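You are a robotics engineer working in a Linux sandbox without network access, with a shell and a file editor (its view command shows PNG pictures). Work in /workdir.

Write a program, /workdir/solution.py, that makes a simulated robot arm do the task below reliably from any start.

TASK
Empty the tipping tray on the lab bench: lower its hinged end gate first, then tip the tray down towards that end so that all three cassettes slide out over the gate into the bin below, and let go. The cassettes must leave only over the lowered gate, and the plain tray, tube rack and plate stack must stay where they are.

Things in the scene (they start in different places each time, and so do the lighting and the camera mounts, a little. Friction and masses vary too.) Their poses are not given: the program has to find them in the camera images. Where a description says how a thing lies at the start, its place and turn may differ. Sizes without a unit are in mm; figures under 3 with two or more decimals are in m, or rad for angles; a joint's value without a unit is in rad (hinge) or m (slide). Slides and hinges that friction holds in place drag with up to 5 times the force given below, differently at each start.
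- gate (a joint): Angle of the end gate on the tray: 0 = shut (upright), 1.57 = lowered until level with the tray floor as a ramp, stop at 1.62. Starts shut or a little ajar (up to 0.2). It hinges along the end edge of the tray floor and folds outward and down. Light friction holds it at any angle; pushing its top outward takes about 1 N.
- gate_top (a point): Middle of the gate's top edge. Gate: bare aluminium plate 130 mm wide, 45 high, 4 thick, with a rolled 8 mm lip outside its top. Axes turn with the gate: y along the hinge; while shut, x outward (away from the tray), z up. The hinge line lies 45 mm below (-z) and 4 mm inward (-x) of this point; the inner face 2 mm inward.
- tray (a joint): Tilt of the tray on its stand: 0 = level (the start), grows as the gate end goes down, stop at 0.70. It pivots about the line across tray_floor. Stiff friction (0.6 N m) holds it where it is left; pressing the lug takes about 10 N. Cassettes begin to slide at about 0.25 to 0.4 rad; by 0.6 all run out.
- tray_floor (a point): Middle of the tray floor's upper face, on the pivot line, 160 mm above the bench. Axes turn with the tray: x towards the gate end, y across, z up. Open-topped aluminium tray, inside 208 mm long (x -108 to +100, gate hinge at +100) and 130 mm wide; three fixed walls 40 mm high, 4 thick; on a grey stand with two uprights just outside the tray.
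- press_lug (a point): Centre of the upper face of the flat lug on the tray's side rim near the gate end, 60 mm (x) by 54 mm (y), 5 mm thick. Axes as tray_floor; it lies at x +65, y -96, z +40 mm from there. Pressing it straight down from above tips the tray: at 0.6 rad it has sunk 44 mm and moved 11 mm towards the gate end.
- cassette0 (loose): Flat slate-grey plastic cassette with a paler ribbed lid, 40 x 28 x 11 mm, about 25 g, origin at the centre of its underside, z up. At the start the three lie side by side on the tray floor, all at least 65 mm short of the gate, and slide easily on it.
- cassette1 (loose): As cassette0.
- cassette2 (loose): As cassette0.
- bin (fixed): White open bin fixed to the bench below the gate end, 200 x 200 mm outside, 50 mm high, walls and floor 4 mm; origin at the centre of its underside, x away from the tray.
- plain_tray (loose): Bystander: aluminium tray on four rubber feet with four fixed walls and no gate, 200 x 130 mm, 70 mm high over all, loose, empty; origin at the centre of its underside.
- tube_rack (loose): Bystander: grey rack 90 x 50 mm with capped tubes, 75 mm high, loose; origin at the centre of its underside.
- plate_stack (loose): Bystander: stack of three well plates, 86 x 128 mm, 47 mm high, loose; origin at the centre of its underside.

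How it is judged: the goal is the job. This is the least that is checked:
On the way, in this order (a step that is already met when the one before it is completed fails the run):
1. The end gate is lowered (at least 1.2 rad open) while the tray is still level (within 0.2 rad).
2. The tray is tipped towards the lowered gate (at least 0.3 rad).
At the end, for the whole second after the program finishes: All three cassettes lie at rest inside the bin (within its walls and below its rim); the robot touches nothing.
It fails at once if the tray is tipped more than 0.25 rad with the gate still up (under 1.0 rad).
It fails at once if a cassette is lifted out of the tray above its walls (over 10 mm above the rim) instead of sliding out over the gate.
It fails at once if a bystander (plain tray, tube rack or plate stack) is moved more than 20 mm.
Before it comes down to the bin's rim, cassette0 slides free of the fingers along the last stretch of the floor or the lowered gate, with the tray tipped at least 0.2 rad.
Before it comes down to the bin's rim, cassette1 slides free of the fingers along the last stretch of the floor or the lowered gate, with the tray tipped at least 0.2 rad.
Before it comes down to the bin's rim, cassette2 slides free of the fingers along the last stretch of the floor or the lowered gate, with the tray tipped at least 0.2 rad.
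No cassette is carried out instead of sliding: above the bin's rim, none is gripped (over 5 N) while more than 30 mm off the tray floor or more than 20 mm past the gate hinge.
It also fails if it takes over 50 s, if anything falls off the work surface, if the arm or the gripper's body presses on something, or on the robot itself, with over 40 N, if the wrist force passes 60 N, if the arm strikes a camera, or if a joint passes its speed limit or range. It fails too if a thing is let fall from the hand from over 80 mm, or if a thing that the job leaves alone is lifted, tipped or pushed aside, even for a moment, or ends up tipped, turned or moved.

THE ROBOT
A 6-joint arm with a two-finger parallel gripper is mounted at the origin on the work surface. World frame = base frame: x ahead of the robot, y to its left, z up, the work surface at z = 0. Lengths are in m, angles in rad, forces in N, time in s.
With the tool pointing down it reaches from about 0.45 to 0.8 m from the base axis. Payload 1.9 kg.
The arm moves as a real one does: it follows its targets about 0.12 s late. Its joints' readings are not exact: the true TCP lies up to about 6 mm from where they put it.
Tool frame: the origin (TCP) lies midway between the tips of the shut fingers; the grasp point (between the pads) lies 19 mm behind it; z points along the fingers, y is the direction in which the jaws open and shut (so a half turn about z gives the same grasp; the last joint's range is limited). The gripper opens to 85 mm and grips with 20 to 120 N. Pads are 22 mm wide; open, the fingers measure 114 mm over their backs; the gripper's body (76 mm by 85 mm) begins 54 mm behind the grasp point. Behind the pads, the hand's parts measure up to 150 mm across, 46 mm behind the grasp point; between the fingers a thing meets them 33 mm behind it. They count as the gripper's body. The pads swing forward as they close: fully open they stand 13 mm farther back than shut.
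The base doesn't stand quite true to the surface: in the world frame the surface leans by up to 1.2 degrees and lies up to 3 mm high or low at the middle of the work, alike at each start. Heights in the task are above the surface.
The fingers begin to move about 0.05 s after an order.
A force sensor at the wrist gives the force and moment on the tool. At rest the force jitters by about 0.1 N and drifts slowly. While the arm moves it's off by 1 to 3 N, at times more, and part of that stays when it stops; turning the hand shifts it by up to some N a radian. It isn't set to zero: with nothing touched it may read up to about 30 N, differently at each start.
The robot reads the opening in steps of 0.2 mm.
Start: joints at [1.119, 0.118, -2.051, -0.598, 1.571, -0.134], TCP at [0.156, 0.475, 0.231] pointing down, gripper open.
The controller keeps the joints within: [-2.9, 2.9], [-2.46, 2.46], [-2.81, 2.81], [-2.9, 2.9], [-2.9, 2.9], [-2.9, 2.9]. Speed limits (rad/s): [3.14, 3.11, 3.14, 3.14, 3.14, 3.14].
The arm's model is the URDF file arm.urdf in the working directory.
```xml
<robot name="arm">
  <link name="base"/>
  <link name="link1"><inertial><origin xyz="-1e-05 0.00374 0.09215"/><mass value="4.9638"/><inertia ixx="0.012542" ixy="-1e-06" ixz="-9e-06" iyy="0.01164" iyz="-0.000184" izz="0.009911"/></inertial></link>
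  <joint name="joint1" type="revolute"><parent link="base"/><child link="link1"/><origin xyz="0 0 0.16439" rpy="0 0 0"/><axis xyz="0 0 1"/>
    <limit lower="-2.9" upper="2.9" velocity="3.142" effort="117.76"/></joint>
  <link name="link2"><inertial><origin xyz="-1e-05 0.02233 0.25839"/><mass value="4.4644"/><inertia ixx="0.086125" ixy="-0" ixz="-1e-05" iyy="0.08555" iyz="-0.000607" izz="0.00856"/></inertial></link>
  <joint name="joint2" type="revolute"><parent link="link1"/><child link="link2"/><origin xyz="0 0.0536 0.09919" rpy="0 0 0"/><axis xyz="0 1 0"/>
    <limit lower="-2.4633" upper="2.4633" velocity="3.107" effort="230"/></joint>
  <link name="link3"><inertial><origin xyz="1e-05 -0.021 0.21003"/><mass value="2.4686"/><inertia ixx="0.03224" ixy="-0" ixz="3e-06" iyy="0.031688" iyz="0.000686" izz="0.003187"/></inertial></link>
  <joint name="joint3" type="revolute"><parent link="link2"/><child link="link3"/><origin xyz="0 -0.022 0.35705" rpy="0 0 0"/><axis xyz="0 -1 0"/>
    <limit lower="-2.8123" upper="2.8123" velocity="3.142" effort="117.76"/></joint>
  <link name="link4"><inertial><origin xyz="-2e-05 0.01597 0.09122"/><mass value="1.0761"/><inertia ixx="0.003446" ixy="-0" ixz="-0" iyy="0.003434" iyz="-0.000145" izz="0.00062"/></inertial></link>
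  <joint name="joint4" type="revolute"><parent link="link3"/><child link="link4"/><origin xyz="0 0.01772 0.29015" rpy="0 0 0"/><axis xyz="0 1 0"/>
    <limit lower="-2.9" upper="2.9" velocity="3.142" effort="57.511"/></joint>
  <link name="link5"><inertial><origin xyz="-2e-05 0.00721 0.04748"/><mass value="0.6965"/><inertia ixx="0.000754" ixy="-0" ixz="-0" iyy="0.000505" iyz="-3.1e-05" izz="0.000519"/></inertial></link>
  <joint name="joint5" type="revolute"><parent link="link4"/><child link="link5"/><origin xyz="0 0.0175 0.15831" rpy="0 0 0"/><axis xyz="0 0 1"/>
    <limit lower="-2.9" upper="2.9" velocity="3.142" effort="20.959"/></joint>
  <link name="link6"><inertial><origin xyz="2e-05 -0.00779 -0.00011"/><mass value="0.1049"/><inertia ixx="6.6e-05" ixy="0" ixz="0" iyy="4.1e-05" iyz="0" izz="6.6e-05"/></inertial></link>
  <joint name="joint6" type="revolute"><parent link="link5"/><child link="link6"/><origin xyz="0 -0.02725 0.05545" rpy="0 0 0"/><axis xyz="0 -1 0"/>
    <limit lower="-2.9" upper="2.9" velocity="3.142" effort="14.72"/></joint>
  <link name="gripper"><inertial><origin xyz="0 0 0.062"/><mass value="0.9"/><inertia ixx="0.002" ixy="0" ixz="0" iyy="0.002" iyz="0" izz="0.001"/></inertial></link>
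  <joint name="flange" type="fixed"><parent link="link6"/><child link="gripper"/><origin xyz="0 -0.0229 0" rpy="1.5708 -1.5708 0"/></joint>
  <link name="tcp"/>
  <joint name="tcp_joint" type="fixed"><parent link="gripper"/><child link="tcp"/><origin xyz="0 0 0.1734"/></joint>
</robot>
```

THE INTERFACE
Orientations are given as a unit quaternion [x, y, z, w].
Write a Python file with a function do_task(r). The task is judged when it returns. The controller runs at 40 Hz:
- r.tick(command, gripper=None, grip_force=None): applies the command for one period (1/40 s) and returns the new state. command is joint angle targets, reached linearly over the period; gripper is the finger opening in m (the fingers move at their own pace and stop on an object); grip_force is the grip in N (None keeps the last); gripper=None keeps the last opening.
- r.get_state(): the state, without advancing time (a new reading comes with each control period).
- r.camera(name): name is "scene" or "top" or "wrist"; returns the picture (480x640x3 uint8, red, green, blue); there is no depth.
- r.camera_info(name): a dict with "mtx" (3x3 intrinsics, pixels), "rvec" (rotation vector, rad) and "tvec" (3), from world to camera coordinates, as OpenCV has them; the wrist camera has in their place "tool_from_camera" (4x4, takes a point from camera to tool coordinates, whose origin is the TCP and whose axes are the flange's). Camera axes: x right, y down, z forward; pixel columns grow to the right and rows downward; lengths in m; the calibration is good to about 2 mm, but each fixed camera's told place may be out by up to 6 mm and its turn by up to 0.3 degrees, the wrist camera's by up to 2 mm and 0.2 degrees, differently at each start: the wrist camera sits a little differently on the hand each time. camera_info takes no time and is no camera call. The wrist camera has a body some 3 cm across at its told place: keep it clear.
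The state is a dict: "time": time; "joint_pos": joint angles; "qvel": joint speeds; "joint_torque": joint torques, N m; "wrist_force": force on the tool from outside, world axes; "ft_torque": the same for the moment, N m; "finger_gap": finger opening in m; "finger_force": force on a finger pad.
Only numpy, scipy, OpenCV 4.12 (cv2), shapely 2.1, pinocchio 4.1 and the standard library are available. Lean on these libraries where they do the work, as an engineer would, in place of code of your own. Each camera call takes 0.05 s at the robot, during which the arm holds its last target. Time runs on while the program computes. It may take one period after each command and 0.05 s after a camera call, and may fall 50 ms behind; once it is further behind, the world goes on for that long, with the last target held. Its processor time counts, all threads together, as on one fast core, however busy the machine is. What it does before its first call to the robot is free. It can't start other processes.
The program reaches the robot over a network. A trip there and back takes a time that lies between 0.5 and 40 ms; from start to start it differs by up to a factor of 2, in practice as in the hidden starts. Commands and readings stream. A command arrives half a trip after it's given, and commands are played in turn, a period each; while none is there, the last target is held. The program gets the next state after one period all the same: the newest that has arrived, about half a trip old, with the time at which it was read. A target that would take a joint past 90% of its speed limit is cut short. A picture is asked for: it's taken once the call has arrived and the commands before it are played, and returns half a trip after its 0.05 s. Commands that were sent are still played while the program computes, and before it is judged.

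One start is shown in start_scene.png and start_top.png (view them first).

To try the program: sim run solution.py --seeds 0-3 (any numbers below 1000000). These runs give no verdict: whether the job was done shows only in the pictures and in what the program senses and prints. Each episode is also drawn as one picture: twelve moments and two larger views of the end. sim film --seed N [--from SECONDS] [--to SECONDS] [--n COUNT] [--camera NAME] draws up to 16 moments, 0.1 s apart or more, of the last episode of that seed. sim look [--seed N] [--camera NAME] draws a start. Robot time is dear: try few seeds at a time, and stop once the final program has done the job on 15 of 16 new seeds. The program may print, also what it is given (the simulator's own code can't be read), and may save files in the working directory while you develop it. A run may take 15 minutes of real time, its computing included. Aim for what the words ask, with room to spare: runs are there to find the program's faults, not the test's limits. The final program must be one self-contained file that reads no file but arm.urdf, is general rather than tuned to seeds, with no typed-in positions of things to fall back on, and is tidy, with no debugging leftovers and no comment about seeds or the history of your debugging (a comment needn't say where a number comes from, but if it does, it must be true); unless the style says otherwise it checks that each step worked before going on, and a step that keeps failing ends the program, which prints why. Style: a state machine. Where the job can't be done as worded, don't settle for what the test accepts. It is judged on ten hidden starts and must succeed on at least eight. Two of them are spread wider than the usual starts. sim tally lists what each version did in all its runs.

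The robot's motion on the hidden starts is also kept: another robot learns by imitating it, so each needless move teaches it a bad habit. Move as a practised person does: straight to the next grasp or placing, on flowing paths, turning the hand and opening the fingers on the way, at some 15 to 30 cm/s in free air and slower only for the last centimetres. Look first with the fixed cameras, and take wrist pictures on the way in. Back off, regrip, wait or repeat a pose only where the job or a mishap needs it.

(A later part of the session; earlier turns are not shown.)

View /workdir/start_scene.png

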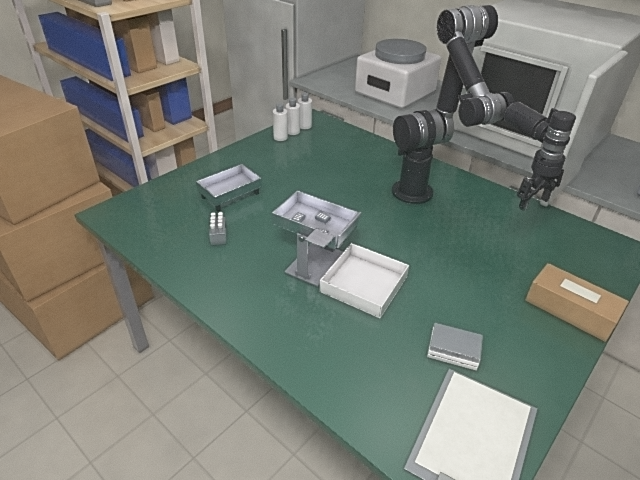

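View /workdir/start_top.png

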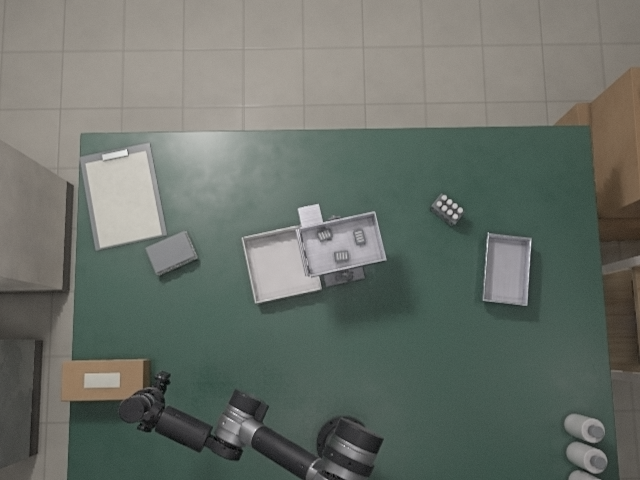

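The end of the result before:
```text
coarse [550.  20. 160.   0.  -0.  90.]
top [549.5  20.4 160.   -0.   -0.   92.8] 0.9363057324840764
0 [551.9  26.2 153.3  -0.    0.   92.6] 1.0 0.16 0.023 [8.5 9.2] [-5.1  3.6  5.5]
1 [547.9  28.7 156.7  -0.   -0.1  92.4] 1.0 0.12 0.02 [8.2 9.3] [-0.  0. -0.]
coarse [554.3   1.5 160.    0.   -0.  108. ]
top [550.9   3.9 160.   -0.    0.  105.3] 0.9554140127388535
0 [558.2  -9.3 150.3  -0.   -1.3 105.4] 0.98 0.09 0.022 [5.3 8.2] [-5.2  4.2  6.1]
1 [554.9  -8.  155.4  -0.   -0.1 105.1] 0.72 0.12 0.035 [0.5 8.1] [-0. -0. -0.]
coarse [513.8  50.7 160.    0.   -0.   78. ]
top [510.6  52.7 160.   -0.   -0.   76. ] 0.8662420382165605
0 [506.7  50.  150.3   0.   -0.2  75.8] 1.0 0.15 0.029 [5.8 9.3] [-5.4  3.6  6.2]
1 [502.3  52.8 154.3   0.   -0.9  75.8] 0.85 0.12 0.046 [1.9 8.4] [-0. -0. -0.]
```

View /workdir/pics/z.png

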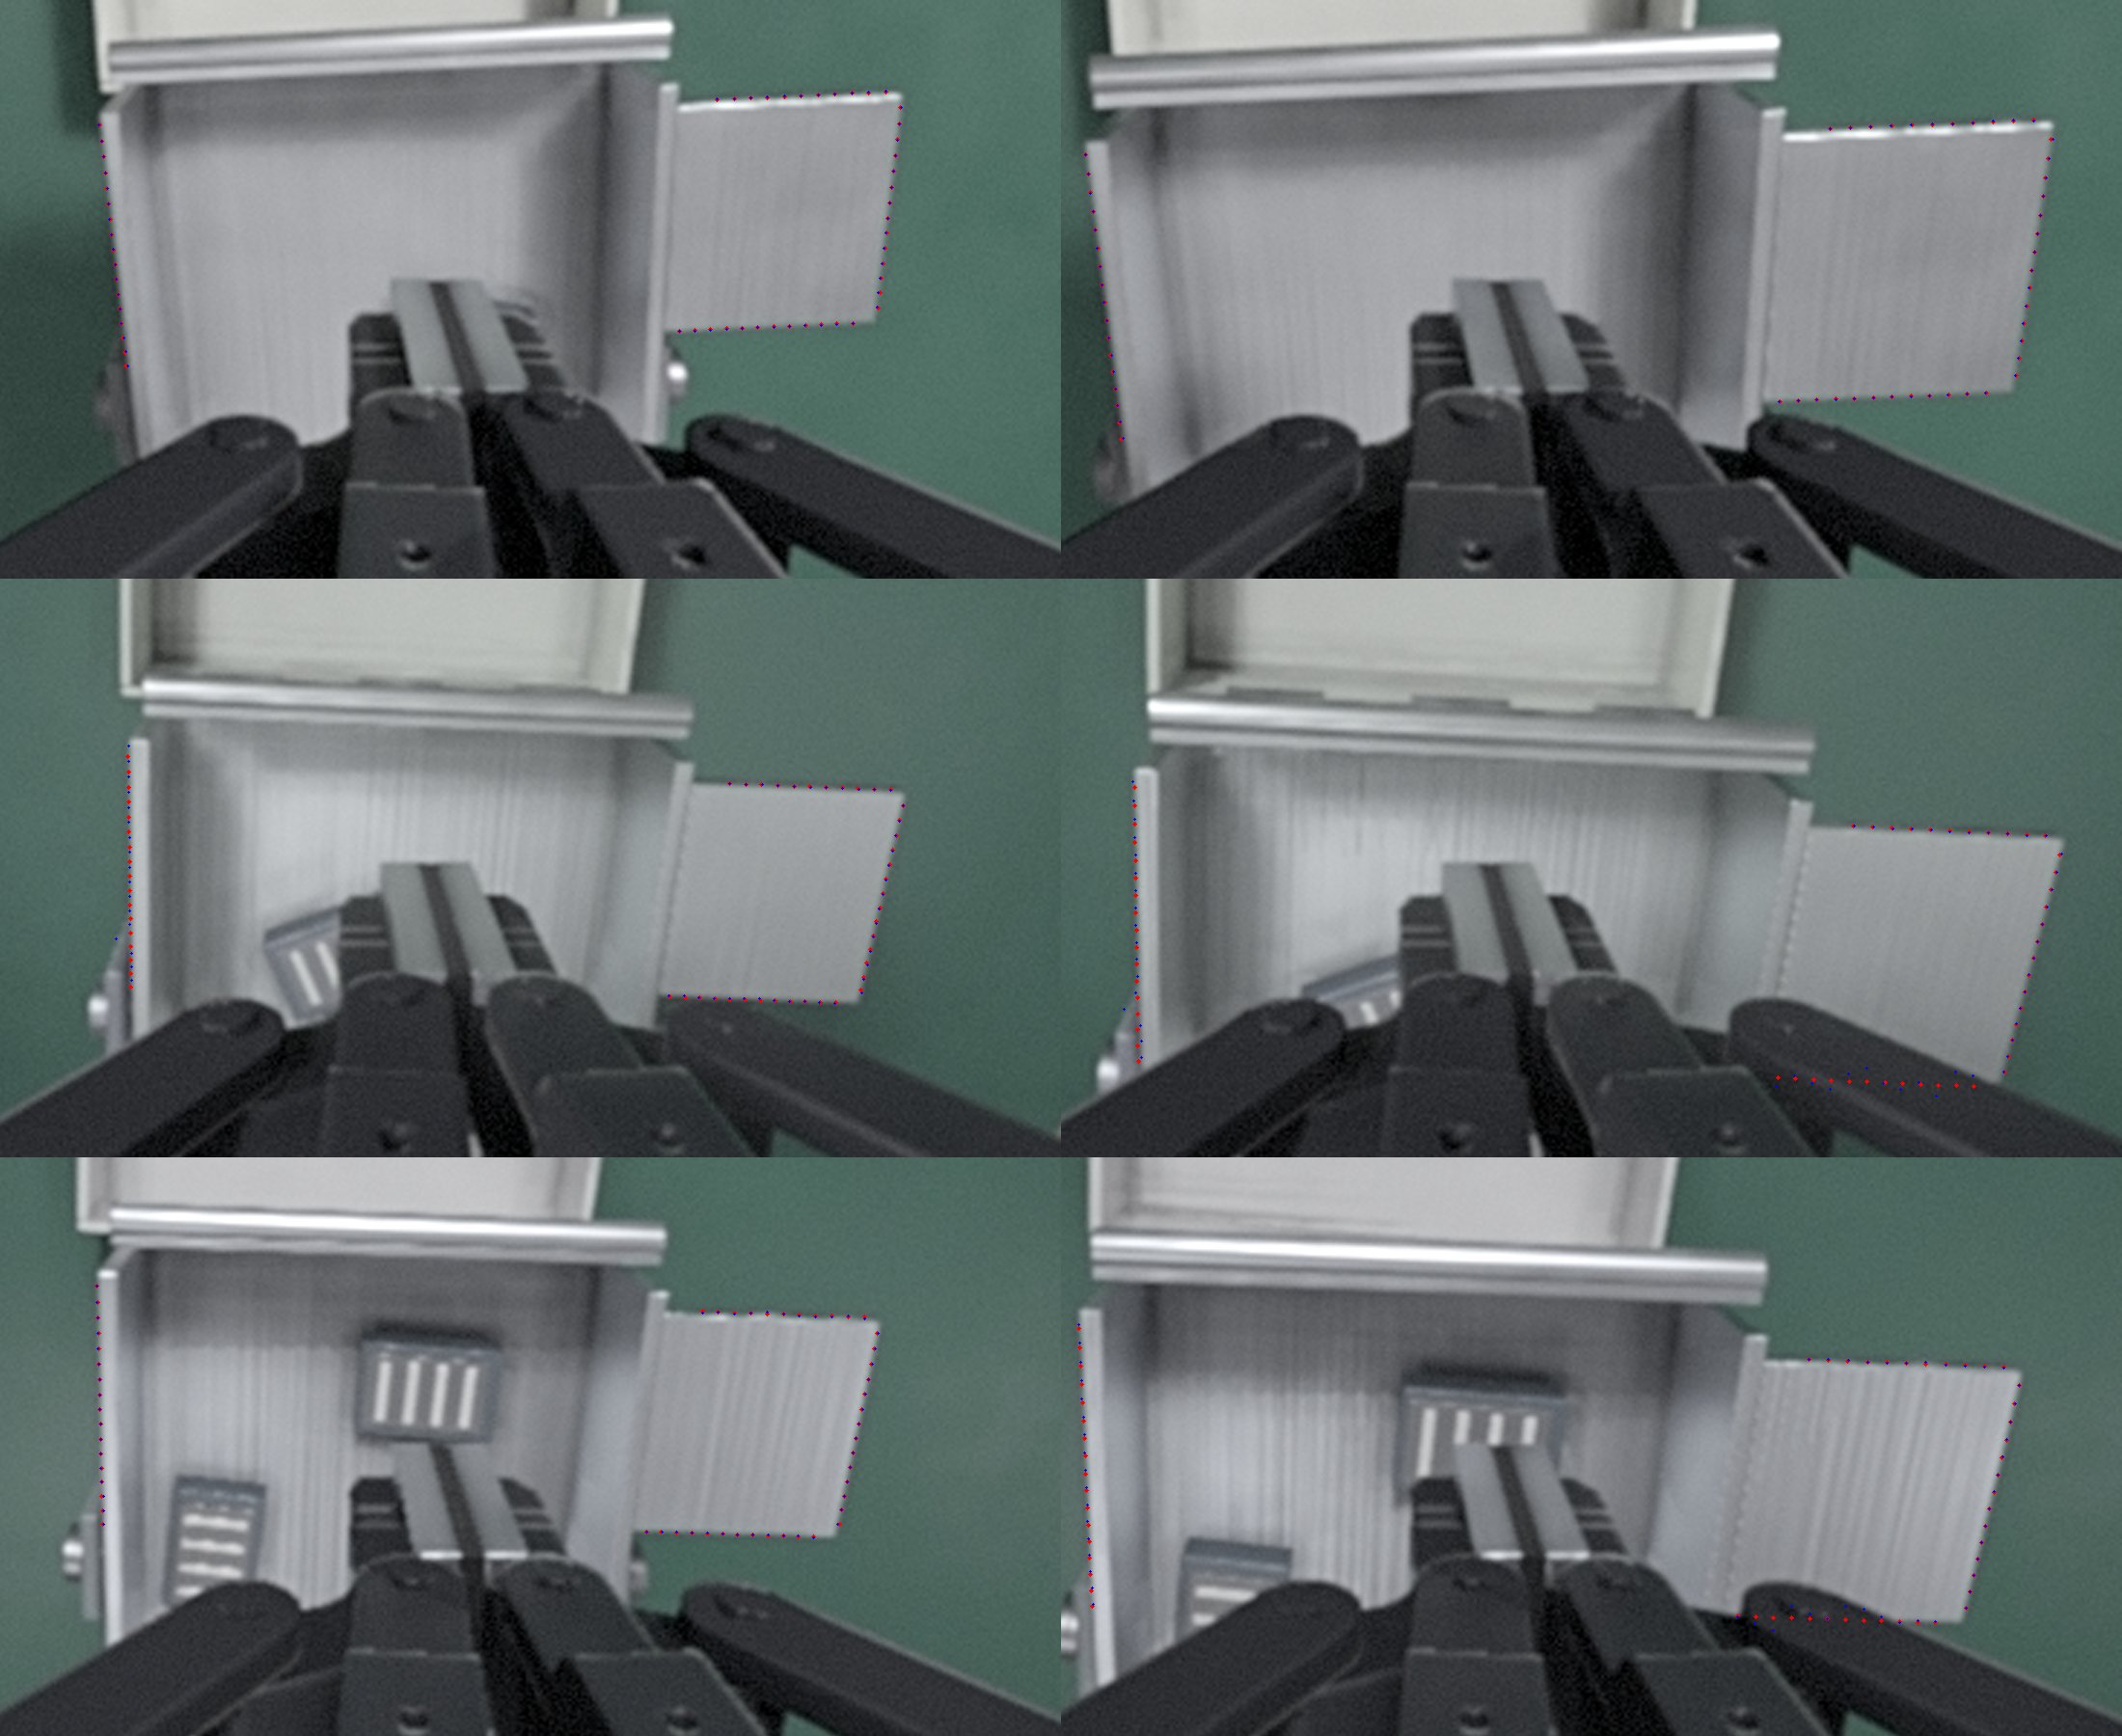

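```bash
cd /workdir; cat > solution.py <<'E'
"""Empty the tipping tray: fold its gate down, then tip it by pressing the lug.

Both are done with the tips of the shut fingers, the hand pointing down and its
x axis along the tray. Unless stated otherwise, points are in the stand frame:
the frame of the tray floor while the tray is level.
"""
from dataclasses import dataclass
from enum import Enum, auto

import cv2
import numpy as np
import pinocchio as pin
from scipy.interpolate import BPoly
from scipy.ndimage import gaussian_filter1d
from scipy.optimize import least_squares

# Tray, gate and lug.
PIVOT_HEIGHT = 0.160
BACK_X, HINGE_X, SIDE_Y, RIM_Z = -0.112, 0.100, 0.069, 0.040
LUG_X0, LUG_X1, LUG_Y, LUG_THICKNESS = 0.035, 0.095, -0.123, 0.005
GATE_HEIGHT, GATE_HALF_WIDTH, GATE_FACE = 0.045, 0.065, 0.002

# Robot.
PERIOD = 1 / 40
CAMERA_TIME = 0.05
PAD_HALF_WIDTH = 0.011
GRIP_FORCE = 60.0

# Motion.
FREE_SPEED, NEAR_SPEED, GATE_SPEED, PRESS_SPEED = 0.30, 0.06, 0.06, 0.035
ACCELERATION = 0.7
LOOK_POINT = (0.070, 0.0, 0.115)
PRESS_Y = -0.098
GATE_GOAL, TILT_GOAL = 1.62, 0.63

# Contact forces at which a move is cut short.
FREE_FORCE, GATE_FORCE, PRESS_FORCE = 15.0, 15.0, 50.0


class StepFailed(Exception):
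    """A step did not work; the message says why."""


# ---------------------------------------------------------------- geometry

def pose(xyz=(0.0, 0.0, 0.0), pitch=0.0, yaw=0.0):
    return pin.SE3(pin.rpy.rpyToMatrix(0.0, pitch, yaw), np.array(xyz, float))


def place(frame, points):
    """Points given in `frame`, expressed in its parent."""
    return np.asarray(points) @ frame.rotation.T + frame.translation


def bezier(*controls):
    return BPoly(np.array(controls, float)[:, None], [0, 1])(np.linspace(0, 1, 80))


def gate_frame(angle):
    return pose((HINGE_X, 0.0, 0.0), pitch=angle)


def gate_stroke():
    """TCP path on which the fingertips' front edge folds the gate down."""
    angles = np.linspace(-0.2, GATE_GOAL, 60)
    radii = np.linspace(0.032, 0.037, 60)
    edge = [place(gate_frame(a), (GATE_FACE, 0.0, r)) for a, r in zip(angles, radii)]
    return np.array(edge) - (PAD_HALF_WIDTH, 0.0, 0.0)


def press_stroke(tilts):
    """TCP path on which the fingertips' rear edge takes the lug through `tilts`.

    The contact creeps towards the lug's outer end, so that friction at the
    fingertips helps to turn the tray and the force stays low.
    """
    edge = [place(pose(pitch=a), (0.076 + 0.015 * a, PRESS_Y, RIM_Z)) for a in tilts]
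    return np.array(edge) + (PAD_HALF_WIDTH, 0.0, 0.0)


# ------------------------------------------------------------------ vision

@dataclass
class View:
    """A picture, its intrinsics and the camera's pose in the world."""
    image: np.ndarray
    mtx: np.ndarray
    camera: pin.SE3

    def project(self, frame, points):
        p = place(self.camera.actInv(frame), points) @ self.mtx.T
        return p[..., :2] / p[..., 2:]

    def sample(self, pixels):
        return cv2.remap(self.image, pixels.astype(np.float32), None, cv2.INTER_LINEAR,
                         borderMode=cv2.BORDER_REPLICATE).astype(np.float32)

    def rectify(self, frame, xs, ys, z):
        """The plane at height z of `frame`, with xs along columns and ys along rows."""
        grid = np.stack(np.broadcast_arrays(xs[None], ys[:, None], z), axis=-1)
        return self.sample(self.project(frame, grid))


def greenness(rgb):
    """High on the bench, near zero on metal and white plastic, in any light."""
    red, green = rgb[..., 0], rgb[..., 1]
    return (green - red) / (green + red + 20)


class TraySearch:
    """Finds the silhouette of tray, lug and bin on the bench, at any turn."""
    STEP, HALF = 0.005, 44

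    def __init__(self):
        self.yaws = np.radians(np.arange(0, 360, 6))
        self.kernels = [self.kernel(yaw) for yaw in self.yaws]

    def kernel(self, yaw):
        u, v = np.meshgrid(*[np.arange(-self.HALF, self.HALF + 1) * self.STEP] * 2)
        x, y = np.cos(yaw) * u + np.sin(yaw) * v, np.cos(yaw) * v - np.sin(yaw) * u

        def box(x0, x1, y0, y1, grow=0.0):
            return (x > x0 - grow) & (x < x1 + grow) & (y > y0 - grow) & (y < y1 + grow)

        tray, lug = (BACK_X, HINGE_X, -SIDE_Y, SIDE_Y), (LUG_X0, LUG_X1, LUG_Y, -SIDE_Y)
        outside = ~(box(*tray) | box(*lug))
        parts = [(box(*tray) & ~box(*tray, -0.025), 1 / 3),
                 (box(*lug), 1 / 3),
                 (box(0.12, 0.20, -0.06, 0.06), 1 / 3),
                 (box(*tray, 0.025) & outside & (x < -0.05), -1 / 2),
                 (box(*lug, 0.025) & outside, -1 / 2)]
        return sum(weight * mask / mask.sum() for mask, weight in parts).astype(np.float32)

    def find(self, view):
        """The best stand frame and its score, which is 1 for a perfect match."""
        xs, ys = np.arange(0.05, 1.05, self.STEP), np.arange(-0.65, 0.65, self.STEP)
        green = greenness(view.rectify(pose(), xs, ys, PIVOT_HEIGHT + RIM_Z))
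        solid = np.clip(1.3 - 2 * green / np.percentile(green, 70), 0, 1).astype(np.float32)
        scores = np.array([cv2.matchTemplate(solid, k, cv2.TM_CCORR) for k in self.kernels])
        turn, row, col = np.unravel_index(scores.argmax(), scores.shape)
        origin = xs[col + self.HALF], ys[row + self.HALF], PIVOT_HEIGHT
        return pose(origin, yaw=self.yaws[turn]), scores.max()


class Outline:
    """Points along straight edges that run anticlockwise round a part, seen from above."""

    def __init__(self, *edges):
        points, along = [], []
        for start, end in np.array(edges):
            length = np.linalg.norm(end - start)
            for distance in np.arange(0.004, length - 0.003, 0.004):
                along.append((end - start) / length)
                points.append(start + distance * along[-1])
        self.points, self.along = np.array(points), np.array(along)

    def strips(self, view, frame, offsets):
        """Pixels of the points, their outward normals, and colours at `offsets` along these."""
        pixels = view.project(frame, self.points)
        tangent = view.project(frame, self.points + 1e-3 * self.along) - pixels
        tangent /= np.linalg.norm(tangent, axis=1, keepdims=True)
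        normal = np.c_[-tangent[:, 1], tangent[:, 0]]
        grid = pixels[:, None] + offsets[:, None] * normal[:, None]
        colours = np.mean([view.sample(grid + k * tangent[:, None]) for k in (-1, 0, 1)], axis=0)
        return pixels, normal, colours


LUG_EDGES = [((LUG_X0, -SIDE_Y, RIM_Z), (LUG_X0, LUG_Y, RIM_Z)),
             ((LUG_X0, LUG_Y, RIM_Z), (LUG_X1, LUG_Y, RIM_Z)),
             ((LUG_X1, LUG_Y, RIM_Z - LUG_THICKNESS), (LUG_X1, -SIDE_Y, RIM_Z - LUG_THICKNESS))]
TRAY_FRONT = Outline(((HINGE_X, SIDE_Y, RIM_Z), (0.025, SIDE_Y, RIM_Z)), *LUG_EDGES)
TRAY_WHOLE = Outline(((HINGE_X, SIDE_Y, RIM_Z), (BACK_X, SIDE_Y, RIM_Z)),
                     ((BACK_X, SIDE_Y, RIM_Z), (BACK_X, -SIDE_Y, RIM_Z)),
                     ((BACK_X, -SIDE_Y, RIM_Z), (LUG_X0, -SIDE_Y, RIM_Z)), *LUG_EDGES)


def find_edges(view, frame, outline, reach):
    """The strongest step from metal to bench within `reach` pixels of each outline point."""
    offsets = np.arange(-reach, reach + 0.1, 0.25)
    pixels, normal, colours = outline.strips(view, frame, offsets)
    metal = 0.5 * np.log(colours[..., 0] + 30) - 4 * greenness(colours)
    fall = -gaussian_filter1d(metal, 4, axis=1, order=1, mode="nearest")
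    found = pixels + offsets[fall.argmax(axis=1), None] * normal
    return found, normal, fall.max(axis=1) > 0.01


def fit_outline(view, guess, outline, reaches, height_spread):
    """Shifts and turns `guess` onto the picture's edges; also gives the share that fit."""
    spread = np.array([0.01, 0.01, height_spread, 0.05])

    def moved(x):
        return guess * pose(x[:3] * spread[:3], yaw=x[3] * spread[3])

    def misses(x):
        return ((view.project(moved(x), outline.points) - found) * normal).sum(axis=1)[clear]

    x = np.zeros(4)
    for reach in reaches:
        found, normal, clear = find_edges(view, moved(x), outline, reach)
        x = least_squares(lambda x: np.r_[misses(x), x], x, loss="cauchy",
                          f_scale=max(reach / 5, 0.7), max_nfev=15).x
    return moved(x), np.sum(np.abs(misses(x)) < 1.0) / len(outline.points)


# ------------------------------------------------------------------- robot

class Arm:
    """Cartesian moves with shut fingers, guarded by the wrist force."""

    def __init__(self, robot):
        self.robot = robot
        self.model = pin.buildModelFromUrdf("arm.urdf")
        self.data = self.model.createData()
        self.tcp = self.model.getFrameId("tcp")
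        self.state = robot.get_state()
        self.command = np.array(self.state["joint_pos"])
        self.speed = 0.0
        self.forces = [self.state["wrist_force"]]
        self.tare()

    def forward(self, joints):
        pin.framesForwardKinematics(self.model, self.data, np.asarray(joints))
        return self.data.oMf[self.tcp].copy()

    def inverse(self, goal):
        joints = self.command.copy()
        for _ in range(20):
            error = pin.log6(self.forward(joints).actInv(goal)).vector
            if np.linalg.norm(error) < 1e-5 and np.all(joints > self.model.lowerPositionLimit) \
                    and np.all(joints < self.model.upperPositionLimit):
                return joints
            jacobian = pin.computeFrameJacobian(self.model, self.data, joints, self.tcp, pin.LOCAL)
            joints += np.linalg.lstsq(jacobian, error, rcond=1e-3)[0]
        raise StepFailed("the path is out of the arm's reach")

    def tare(self):
        self.bias = np.mean(self.forces[-4:], axis=0)

    def force(self):
        return np.linalg.norm(self.forces[-1] - self.bias)

    def tick(self):
        self.state = self.robot.tick(self.command, gripper=0.0, grip_force=GRIP_FORCE)
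        self.forces.append(self.state["wrist_force"])

    def hold(self, seconds):
        for _ in range(round(seconds / PERIOD)):
            self.tick()

    def follow(self, frame, path, speeds, max_force, end_speed=0.0):
        """Runs along `path` in `frame` while turning the hand to point down along its x axis.

        Returns False if the force stopped it on the way.
        """
        start = self.forward(self.command).rotation
        turn = pin.log3(start.T @ frame.rotation @ pin.rpy.rpyToMatrix(np.pi, 0.0, 0.0))
        points = place(frame, path)
        steps = np.linalg.norm(np.diff(points, axis=0), axis=1)
        speeds = np.broadcast_to(speeds, len(points)).copy()
        speeds[0], speeds[-1] = self.speed, end_speed
        gain = 2 * ACCELERATION * np.r_[0.0, np.cumsum(steps)]
        speeds = np.sqrt(np.min(speeds ** 2 + np.abs(gain[:, None] - gain), axis=1))
        times = np.r_[0.0, np.cumsum(2 * steps / np.maximum(speeds[1:] + speeds[:-1], 1e-6))]
        for share in np.linspace(0, 1, int(np.ceil(times[-1] / PERIOD)) + 1)[1:]:
            point = np.array([np.interp(share * times[-1], times, axis) for axis in points.T])
            rotation = start @ pin.exp3(turn * share ** 2 * (3 - 2 * share))
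            self.command = self.inverse(pin.SE3(rotation, point))
            self.tick()
            if self.force() > max_force:
                self.command, self.speed = np.array(self.state["joint_pos"]), 0.0
                return False
        self.speed = end_speed
        return True

    def target(self, frame):
        """Where in `frame` the TCP was last told to be."""
        return frame.actInv(self.forward(self.command).translation)

    def position(self, frame):
        """Where in `frame` the joint readings put the TCP."""
        return frame.actInv(self.forward(self.state["joint_pos"]).translation)

    def top_view(self):
        info = self.robot.camera_info("top")
        world = pin.SE3(pin.exp3(np.array(info["rvec"], float)), np.array(info["tvec"], float))
        return View(self.robot.camera("top"), np.array(info["mtx"]), world.inverse())

    def wrist_view(self):
        """A wrist picture, posed by the joint readings at the start of the camera call."""
        info = self.robot.camera_info("wrist")
        before = self.robot.get_state()
        image = self.robot.camera("wrist")
        after = self.robot.get_state()
        joints = [np.interp(after["time"] - CAMERA_TIME, (before["time"], after["time"]), pair)
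                  for pair in zip(before["joint_pos"], after["joint_pos"])]
        camera = self.forward(joints) * pin.SE3(np.array(info["tool_from_camera"]))
        return View(image, np.array(info["mtx"]), camera)


def slowing(path, end_speed, stretch=0.01):
    """Speed limits for a free move whose last `stretch` is taken at `end_speed`."""
    return np.where(np.linalg.norm(path - path[-1], axis=1) < stretch, end_speed, FREE_SPEED)


def do_task(r):
    cv2.setNumThreads(1)
    search = TraySearch()
    arm = Arm(r)
    view = arm.top_view()
    stand, score = search.find(view)
    stand, share = fit_outline(view, stand, TRAY_WHOLE, (6, 3), 1e-4)
    print(score, share, stand.translation)
    path = bezier(arm.target(stand), np.add(LOOK_POINT, (0, 0, 0.07)), LOOK_POINT)
    print(arm.follow(stand, path, slowing(path, NEAR_SPEED), FREE_FORCE, NEAR_SPEED))
    stand, share = fit_outline(arm.wrist_view(), stand, TRAY_FRONT, (30, 10, 4), 0.01)
    print(share, stand.translation)
    r.note('stand', stand)
    stroke = gate_stroke()
    path = bezier(arm.target(stand), (0.068, 0, 0.045), stroke[0] - (0.015, 0, 0.003), stroke[0])
    print(arm.follow(stand, path, slowing(path, GATE_SPEED, .015), FREE_FORCE, GATE_SPEED))
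    arm.tare()
    print(arm.follow(stand, stroke, GATE_SPEED, GATE_FORCE))
    arm.hold(0.1)
    print(arm.position(stand))
    stroke = press_stroke(np.linspace(0, TILT_GOAL, 60))
    here = arm.target(stand)
    above = stroke[0] + (0, 0, 0.02)
    path = bezier(here, here + (0, 0, 0.11), above + (0, 0, 0.04), above)
    print(arm.follow(stand, path, slowing(path, NEAR_SPEED, .005), 40, NEAR_SPEED))
    arm.wrist_view()
    arm.tare()
    path = np.vstack([bezier(above, stroke[0])[:-1], stroke])
    print(arm.follow(stand, path, np.where(path[:, 2] > RIM_Z + 0.006, NEAR_SPEED, PRESS_SPEED), PRESS_FORCE))
    arm.hold(0.1)
    print(arm.position(stand), stroke[-1])
    arm.wrist_view()
    here = arm.target(stand)
    print(arm.follow(stand, bezier(here, here + (0.01, 0, 0.09)), FREE_SPEED, 60))
    arm.wrist_view()
    arm.hold(.3)
    arm.wrist_view()
E
cat > dev/wrap.py <<'E'

import pickle,time as _t
_inner=do_task
class Rec:
    def __init__(s,r): s.r=r;s.D={'log':[],'views':[],'notes':{}}
    def tick(s,c,**k):
        st=s.r.tick(c,**k);s.D['log'].append((np.array(c),st));return st
    def note(s,k,v): s.D['notes'][k]=v.homogeneous
    def __getattr__(s,n): return getattr(s.r,n)
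def do_task(r):
    rec=Rec(r)
    for name in('top_view','wrist_view'):
        def mk(f):
            def g(self):
                v=f(self);rec.D['views'].append((v.image,v.mtx,v.camera.homogeneous,r.get_state()['time']));return v
            return g
        setattr(Arm,name,mk(getattr(Arm,name)))
    f0=globals()['fit_outline']
    def f1(*a,**k):
        o=f0(*a,**k)
        if a[2] is TRAY_FRONT: rec.note('stand',o[0])
        return o
    globals()['fit_outline']=f1
    try: _inner(rec)
    finally: pickle.dump(rec.D,open('data/r_%d_%d.pkl'%(RUN,abs(int(rec.D['views'][0][2][0,3]*1e7))),'wb'))
E
cat > dev/go.sh <<'E'
(cat solution.py; echo "RUN=$1"; cat dev/wrap.py) > dev/run.py; sim run dev/run.py --seeds $2
E
cat > dev/show.py <<'E'
import sys,pickle,glob
exec(open('solution.py').read())
np.set_printoptions(precision=1,suppress=True,linewidth=170)
m=pin.buildModelFromUrdf('arm.urdf');da=m.createData()
def fk(q): pin.framesForwardKinematics(m,da,q);return da.oMf[m.getFrameId('tcp')].copy()
for f in sorted(glob.glob(f'data/r_{sys.argv[1]}_*')):
    D=pickle.load(open(f,'rb'));T=pin.SE3(D['notes']['stand']);print(f,[round(v[3],2) for v in D['views']])
    f0=D['log'][0][1]['wrist_force']
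    for c,s in D['log'][::int(sys.argv[2])]:
        if s['time']>2.3: print('%.2f'%s['time'],T.actInv(fk(c).translation)*1e3,T.actInv(fk(s['joint_pos']).translation)*1e3,T.rotation.T@(s['wrist_force']-f0),'%.1f %.0f'%(s['finger_gap']*1e3,s['finger_force']))
E
sh dev/go.sh 1 1; python3 dev/show.py 1 3
```

```text
seed 1: ran (10.54 s, 0.07 s of it while the program computed)
  peaks (forces smoothed over 0.04 s; joint_speed as a share of its limit): {'wrist_N': 15.43, 'joint_speed': 0.36}
  printed:
    0.867686 0.9683544303797469 [0.55080785 0.00390045 0.16000499]
    True
    0.7818181818181819 [ 0.55487929 -0.00907606  0.15533679]
    True
    True
    [ 0.12590144  0.00019101 -0.0033399 ]
    True
    True
    [ 0.09970645 -0.0999068  -0.01383799] [ 0.10361174 -0.098      -0.01802132]
    True
seed 1 drawn, picture: /workdir/pics/film_5_1.png
1 run
data/r_1_2648259.pkl [0.06, 2.58, 5.7, 8.07, 8.87, 9.23]
2.33 [ 86.7   2.4 129.7] [100.6  11.8 137.7] [-0.8 -0.5  0.9] 0.0 0
2.41 [ 84.6   1.2 125.5] [ 92.    7.4 132.6] [-1.4 -0.5  0.6] 0.0 0
2.48 [ 83.7   0.7 121.2] [ 87.1   4.1 128.6] [-0.3 -0.7 -1. ] 0.0 0
2.63 [ 82.8   0.7 115.9] [ 84.1   0.7 122.6] [-0.1 -0.4  0.1] 0.0 0
2.71 [ 81.    0.6 107.2] [ 83.9   0.7 119.8] [-0.6  0.   0.8] 0.0 0
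2.78 [78.6  0.5 94.8] [ 82.6  -0.1 115.2] [ 0.4 -0.3  2.5] 0.0 0
2.86 [75.8  0.3 78.6] [ 80.7  -0.4 106. ] [ 0.4 -0.8  0.1] 0.0 0
2.93 [73.6  0.2 63.1] [78.2 -0.6 92.6] [0.2 0.5 1.8] 0.0 0
3.01 [72.7  0.1 51.3] [75.7 -0.4 76.4] [ 0.3  0.8 -0.3] 0.0 0
3.08 [72.8  0.1 43.3] [74.   0.3 60.9] [-0.4  0.1 -1.6] 0.0 0
3.16 [73.6  0.  38.5] [73.4  0.6 49.3] [-0.8 -0.6 -0.6] 0.0 0
3.23 [75.3  0.  34.5] [73.4  0.7 41.9] [ 0.2 -0.7 -1.2] 0.0 0
3.31 [78.8  0.  31.8] [73.3  0.5 37.5] [ 0.5 -0.1 -0.3] 0.0 0
3.38 [83.1  0.  31.5] [74.2  0.3 34.4] [-1.2 -0.  -0.4] 0.0 0
3.46 [87.5  0.  32.3] [77.7  0.4 32.3] [-0.4  0.   0.2] 0.0 0
3.53 [92.   0.  32.6] [82.5  0.4 31.6] [ 0.3  1.4 -0.1] 0.0 0
3.61 [96.4  0.  32.2] [87.6  0.1 31.2] [ 0.  -0.3 -0.7] 0.0 0
3.68 [100.8   0.   31.3] [92.6  0.2 30.7] [-0.1  0.2 -0.9] 0.0 0
3.76 [105.    0.   29.8] [97.2  0.1 30.6] [-4.4 -0.4 -1.7] 0.0 2
3.83 [108.9   0.   27.7] [101.3   0.1  30.1] [-4.1  0.1 -1. ] 0.0 2
3.91 [112.6   0.   25.2] [105.5  -0.1  29.9] [-3.7  1.  -0.3] 0.0 2
3.98 [115.9   0.   22.2] [109.4  -0.5  29.2] [-3.2  0.6  0.5] 0.0 2
4.06 [118.8   0.   18.8] [113.2  -0.6  26.7] [-1.7  0.4  3.1] -0.0 2
4.13 [121.2   0.   15.1] [116.7  -0.7  23.2] [-1.2 -0.1  3.6] -0.0 2
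4.21 [123.2   0.   11.1] [119.6  -0.7  19.3] [-1.5 -0.6  4.1] -0.0 2
4.28 [124.6   0.    6.8] [122.   -0.6  15. ] [-0.5 -1.1  3.8] -0.0 2
4.36 [125.5   0.    2.5] [123.8  -0.5  10.5] [-0.6 -1.9  5. ] 0.0 2
4.43 [125.9   0.   -1.8] [125.1  -0.4   6. ] [-0.5 -1.7  4.5] 0.0 2
4.51 [125.9   0.   -3.8] [125.7  -0.3   1.5] [-0.3 -2.   4.2] 0.0 2
4.58 [125.9   0.   -3.8] [125.9   0.1  -2.5] [-1.1 -2.   4.2] 0.0 2
4.66 [125.8  -0.   -2. ] [125.9   0.   -3.9] [-1.4  2.4  8.4] -0.0 4
4.73 [125.8  -0.1   1.5] [125.9   0.   -3.9] [-1.2  2.7  8.1] -0.0 4
4.81 [125.6  -0.5   9.6] [126.    0.7  -3.8] [ 0.1 -1.5  2.7] 0.0 1
4.88 [125.1  -1.9  21.4] [126.4   3.   -1.9] [-0.2  0.3 -1.4] 0.0 0
4.96 [123.7  -5.5  36.5] [126.4   2.5   6.5] [-0.7  1.6 -0.8] 0.0 0
5.03 [120.7 -12.9  54.1] [125.9  -0.   19.5] [-0.3  1.   0.1] 0.0 0
5.11 [115.6 -25.9  70.9] [125.   -5.1  35.5] [ 0.1  0.4 -0.4] 0.0 0
5.18 [108.7 -43.2  82.3] [122.7 -14.8  53.5] [0.4 0.6 1.4] 0.0 0
5.26 [101.1 -62.3  86.5] [117.7 -29.7  71.4] [ 1.8  0.5 -1.7] 0.0 0
5.33 [ 94.8 -78.4  84.1] [110.9 -48.4  83.9] [-0.3  1.2  1.7] 0.0 0
5.41 [ 90.3 -89.6  77.8] [103.9 -66.6  87.1] [-0.5  0.3 -0.1] 0.0 0
5.48 [ 88.  -95.6  70.2] [ 98.  -81.1  82.8] [ 0.1 -1.   0.9] 0.0 0
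5.56 [ 87.2 -97.6  64.4] [ 94.3 -89.5  73.9] [-1.  -2.5  0.6] 0.0 0
5.63 [ 87. -98.  60.] [ 92.4 -93.4  65.2] [ 0.6 -1.4 -0.5] 0.0 0
5.78 [ 87.  -98.   55.5] [ 89.8 -97.3  60. ] [ 0.5  0.  -0.2] 0.0 0
5.85 [ 87. -98.  51.] [ 88.7 -98.7  60. ] [ 0.1 -0.2  0.7] 0.0 0
5.92 [ 87.  -98.   46.6] [ 88.  -99.1  56.9] [ 0.5  0.2 -0.2] 0.0 0
6.00 [ 87.  -98.   43.9] [ 87.6 -98.5  51.4] [-0.7  1.1  0.5] 0.0 0
6.08 [ 87.  -98.   41.2] [ 87.4 -97.9  46.3] [-0.7 -0.2  0.6] 0.0 0
6.15 [ 87.8 -98.   38.9] [ 87.2 -97.8  43. ] [ 0.2 -0.3 -0.1] 0.0 0
6.22 [ 89.3 -98.   36.7] [ 87.1 -98.   40.6] [ 0.6 -0.3  0.4] 0.0 0
6.30 [ 90.7 -98.   34.5] [ 87.1 -98.3  39.1] [ 1.2  4.5 11.9] -0.0 6
6.38 [ 92.  -98.   32.2] [ 87.  -99.1  38.7] [ 3.   5.  12.9] -0.0 6
6.45 [ 93.3 -98.   29.9] [ 87.5 -99.4  37.3] [ 2.4  5.8 13.8] 0.0 7
6.53 [ 94.5 -98.   27.6] [ 88.4 -99.4  35.3] [ 1.1  5.6 14.5] -0.0 7
6.60 [ 95.6 -98.   25.2] [ 89.4 -99.4  33. ] [ 1.1  5.2 13.8] -0.0 7
6.67 [ 96.7 -98.   22.8] [ 90.4 -99.5  30.6] [-0.1  5.2 13.8] -0.0 7
6.75 [ 97.7 -98.   20.4] [ 91.4 -99.5  28.2] [-0.4  4.1 13.7] -0.0 7
6.83 [ 98.6 -98.   17.9] [ 92.3 -99.5  25.7] [-0.8  4.2 12.8] -0.0 6
6.90 [ 99.4 -98.   15.4] [ 93.1 -99.5  23.3] [-1.6  3.9 12.6] -0.0 6
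6.97 [100.2 -98.   12.9] [ 93.8 -99.5  20.8] [-1.8  4.1 12.8] -0.0 6
7.05 [100.9 -98.   10.4] [ 94.6 -99.5  18.3] [-2.1  2.4 12.1] -0.0 6
7.12 [101.5 -98.    7.8] [ 95.3 -99.7  15.9] [-1.1  2.3 13.1] -0.0 6
7.20 [102.  -98.    5.3] [ 96.  -99.7  13.4] [-1.4  2.2 12.2] -0.0 6
7.28 [102.5 -98.    2.7] [ 96.7 -99.8  10.9] [-2.1  1.3 12. ] -0.0 6
7.35 [102.9 -98.    0.1] [ 97.3 -99.9   8.4] [-1.3  1.7 12.4] -0.0 6
7.42 [103.2 -98.   -2.5] [ 97.8 -99.9   5.8] [-0.8  0.8 12.1] -0.0 5
7.50 [103.5 -98.   -5.1] [ 98.3 -99.9   3.2] [-0.5  0.3 12.5] -0.0 5
7.58 [103.6 -98.   -7.7] [  98.7 -100.     0.5] [-0.3  0.2 11.5] -0.0 5
7.65 [103.7 -98.  -10.4] [  99.1 -100.    -2.1] [-0.1  0.3 11.8] -0.0 5
7.72 [103.8 -98.  -13. ] [ 99.4 -99.9  -4.8] [-0.2 -0.4 11.9] -0.0 5
7.80 [103.7 -98.  -15.6] [  99.5 -100.    -7.4] [ 2.6  0.5 12.1] -0.0 5
7.88 [103.6 -98.  -17.6] [  99.6 -100.   -10. ] [ 3.   0.  11.9] -0.0 6
7.95 [103.6 -98.  -18. ] [  99.7 -100.   -12.5] [ 1.6 -1.2 12.2] -0.0 6
8.10 [103.7 -98.  -17.5] [ 99.7 -99.9 -14.8] [ 1.8 -1.3 10.7] -0.0 5
8.18 [104.  -98.  -14.6] [ 99.7 -99.9 -14.8] [ 2.  -1.3 10.6] -0.0 5
8.25 [104.8 -98.   -7.5] [ 99.7 -99.8 -14.8] [ 1.3 -1.9  9.7] -0.0 4
8.32 [106.  -98.    3.4] [100.6 -97.6 -14.9] [ 0.4  0.2 -0.7] 0.0 0
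8.40 [107.6 -98.   18.2] [102.  -94.9 -10.8] [-0.4 -0.4 -0.8] 0.0 0
8.47 [109.6 -98.   35.8] [103.4 -95.1   1. ] [ 0.1 -0.7 -2.1] 0.0 0
8.55 [111.2 -98.   50.6] [105.1 -95.7  17.1] [ 1.   0.1 -0.5] 0.0 0
8.62 [112.4 -98.   61.5] [106.8 -96.5  34.6] [ 0.8 -1.   0. ] 0.0 0
8.70 [113.2 -98.   68.6] [108.3 -97.3  49.6] [-0.  -0.2 -0. ] 0.0 0
8.78 [113.6 -98.   71.5] [109.4 -97.5  60.1] [-0.2 -0.3  0.6] 0.0 0
8.92 [113.6 -98.   72. ] [111.  -97.5  68.7] [0.4 0.5 0.2] 0.0 0
8.99 [113.6 -98.   72. ] [111.8 -97.4  69.4] [ 0.  -0.1 -0.1] 0.0 0
9.07 [113.6 -98.   72. ] [112.4 -97.3  69.6] [ 0.2 -0.  -0.1] 0.0 0
9.14 [113.6 -98.   72. ] [112.9 -97.5  70. ] [ 0.2 -0.3  0.2] 0.0 0
```

View /workdir/pics/film_5_1.png

```bash
cd /workdir; cat > dev/views.py <<'E'
import cv2,numpy as np,pickle,glob,sys
idx=eval(sys.argv[2]);cols=int(sys.argv[3])
ims=[pickle.load(open(f,'rb'))['views'][i][0][...,::-1] for f in sorted(glob.glob(f'data/r_{sys.argv[1]}_*')) for i in idx]
ims+=[ims[0]*0]*(-len(ims)%cols)
cv2.imwrite('pics/z.png',np.vstack([np.hstack(ims[i:i+cols]) for i in range(0,len(ims),cols)]))
E
python3 dev/views.py 1 "range(6)" 3
```

View /workdir/pics/z.png

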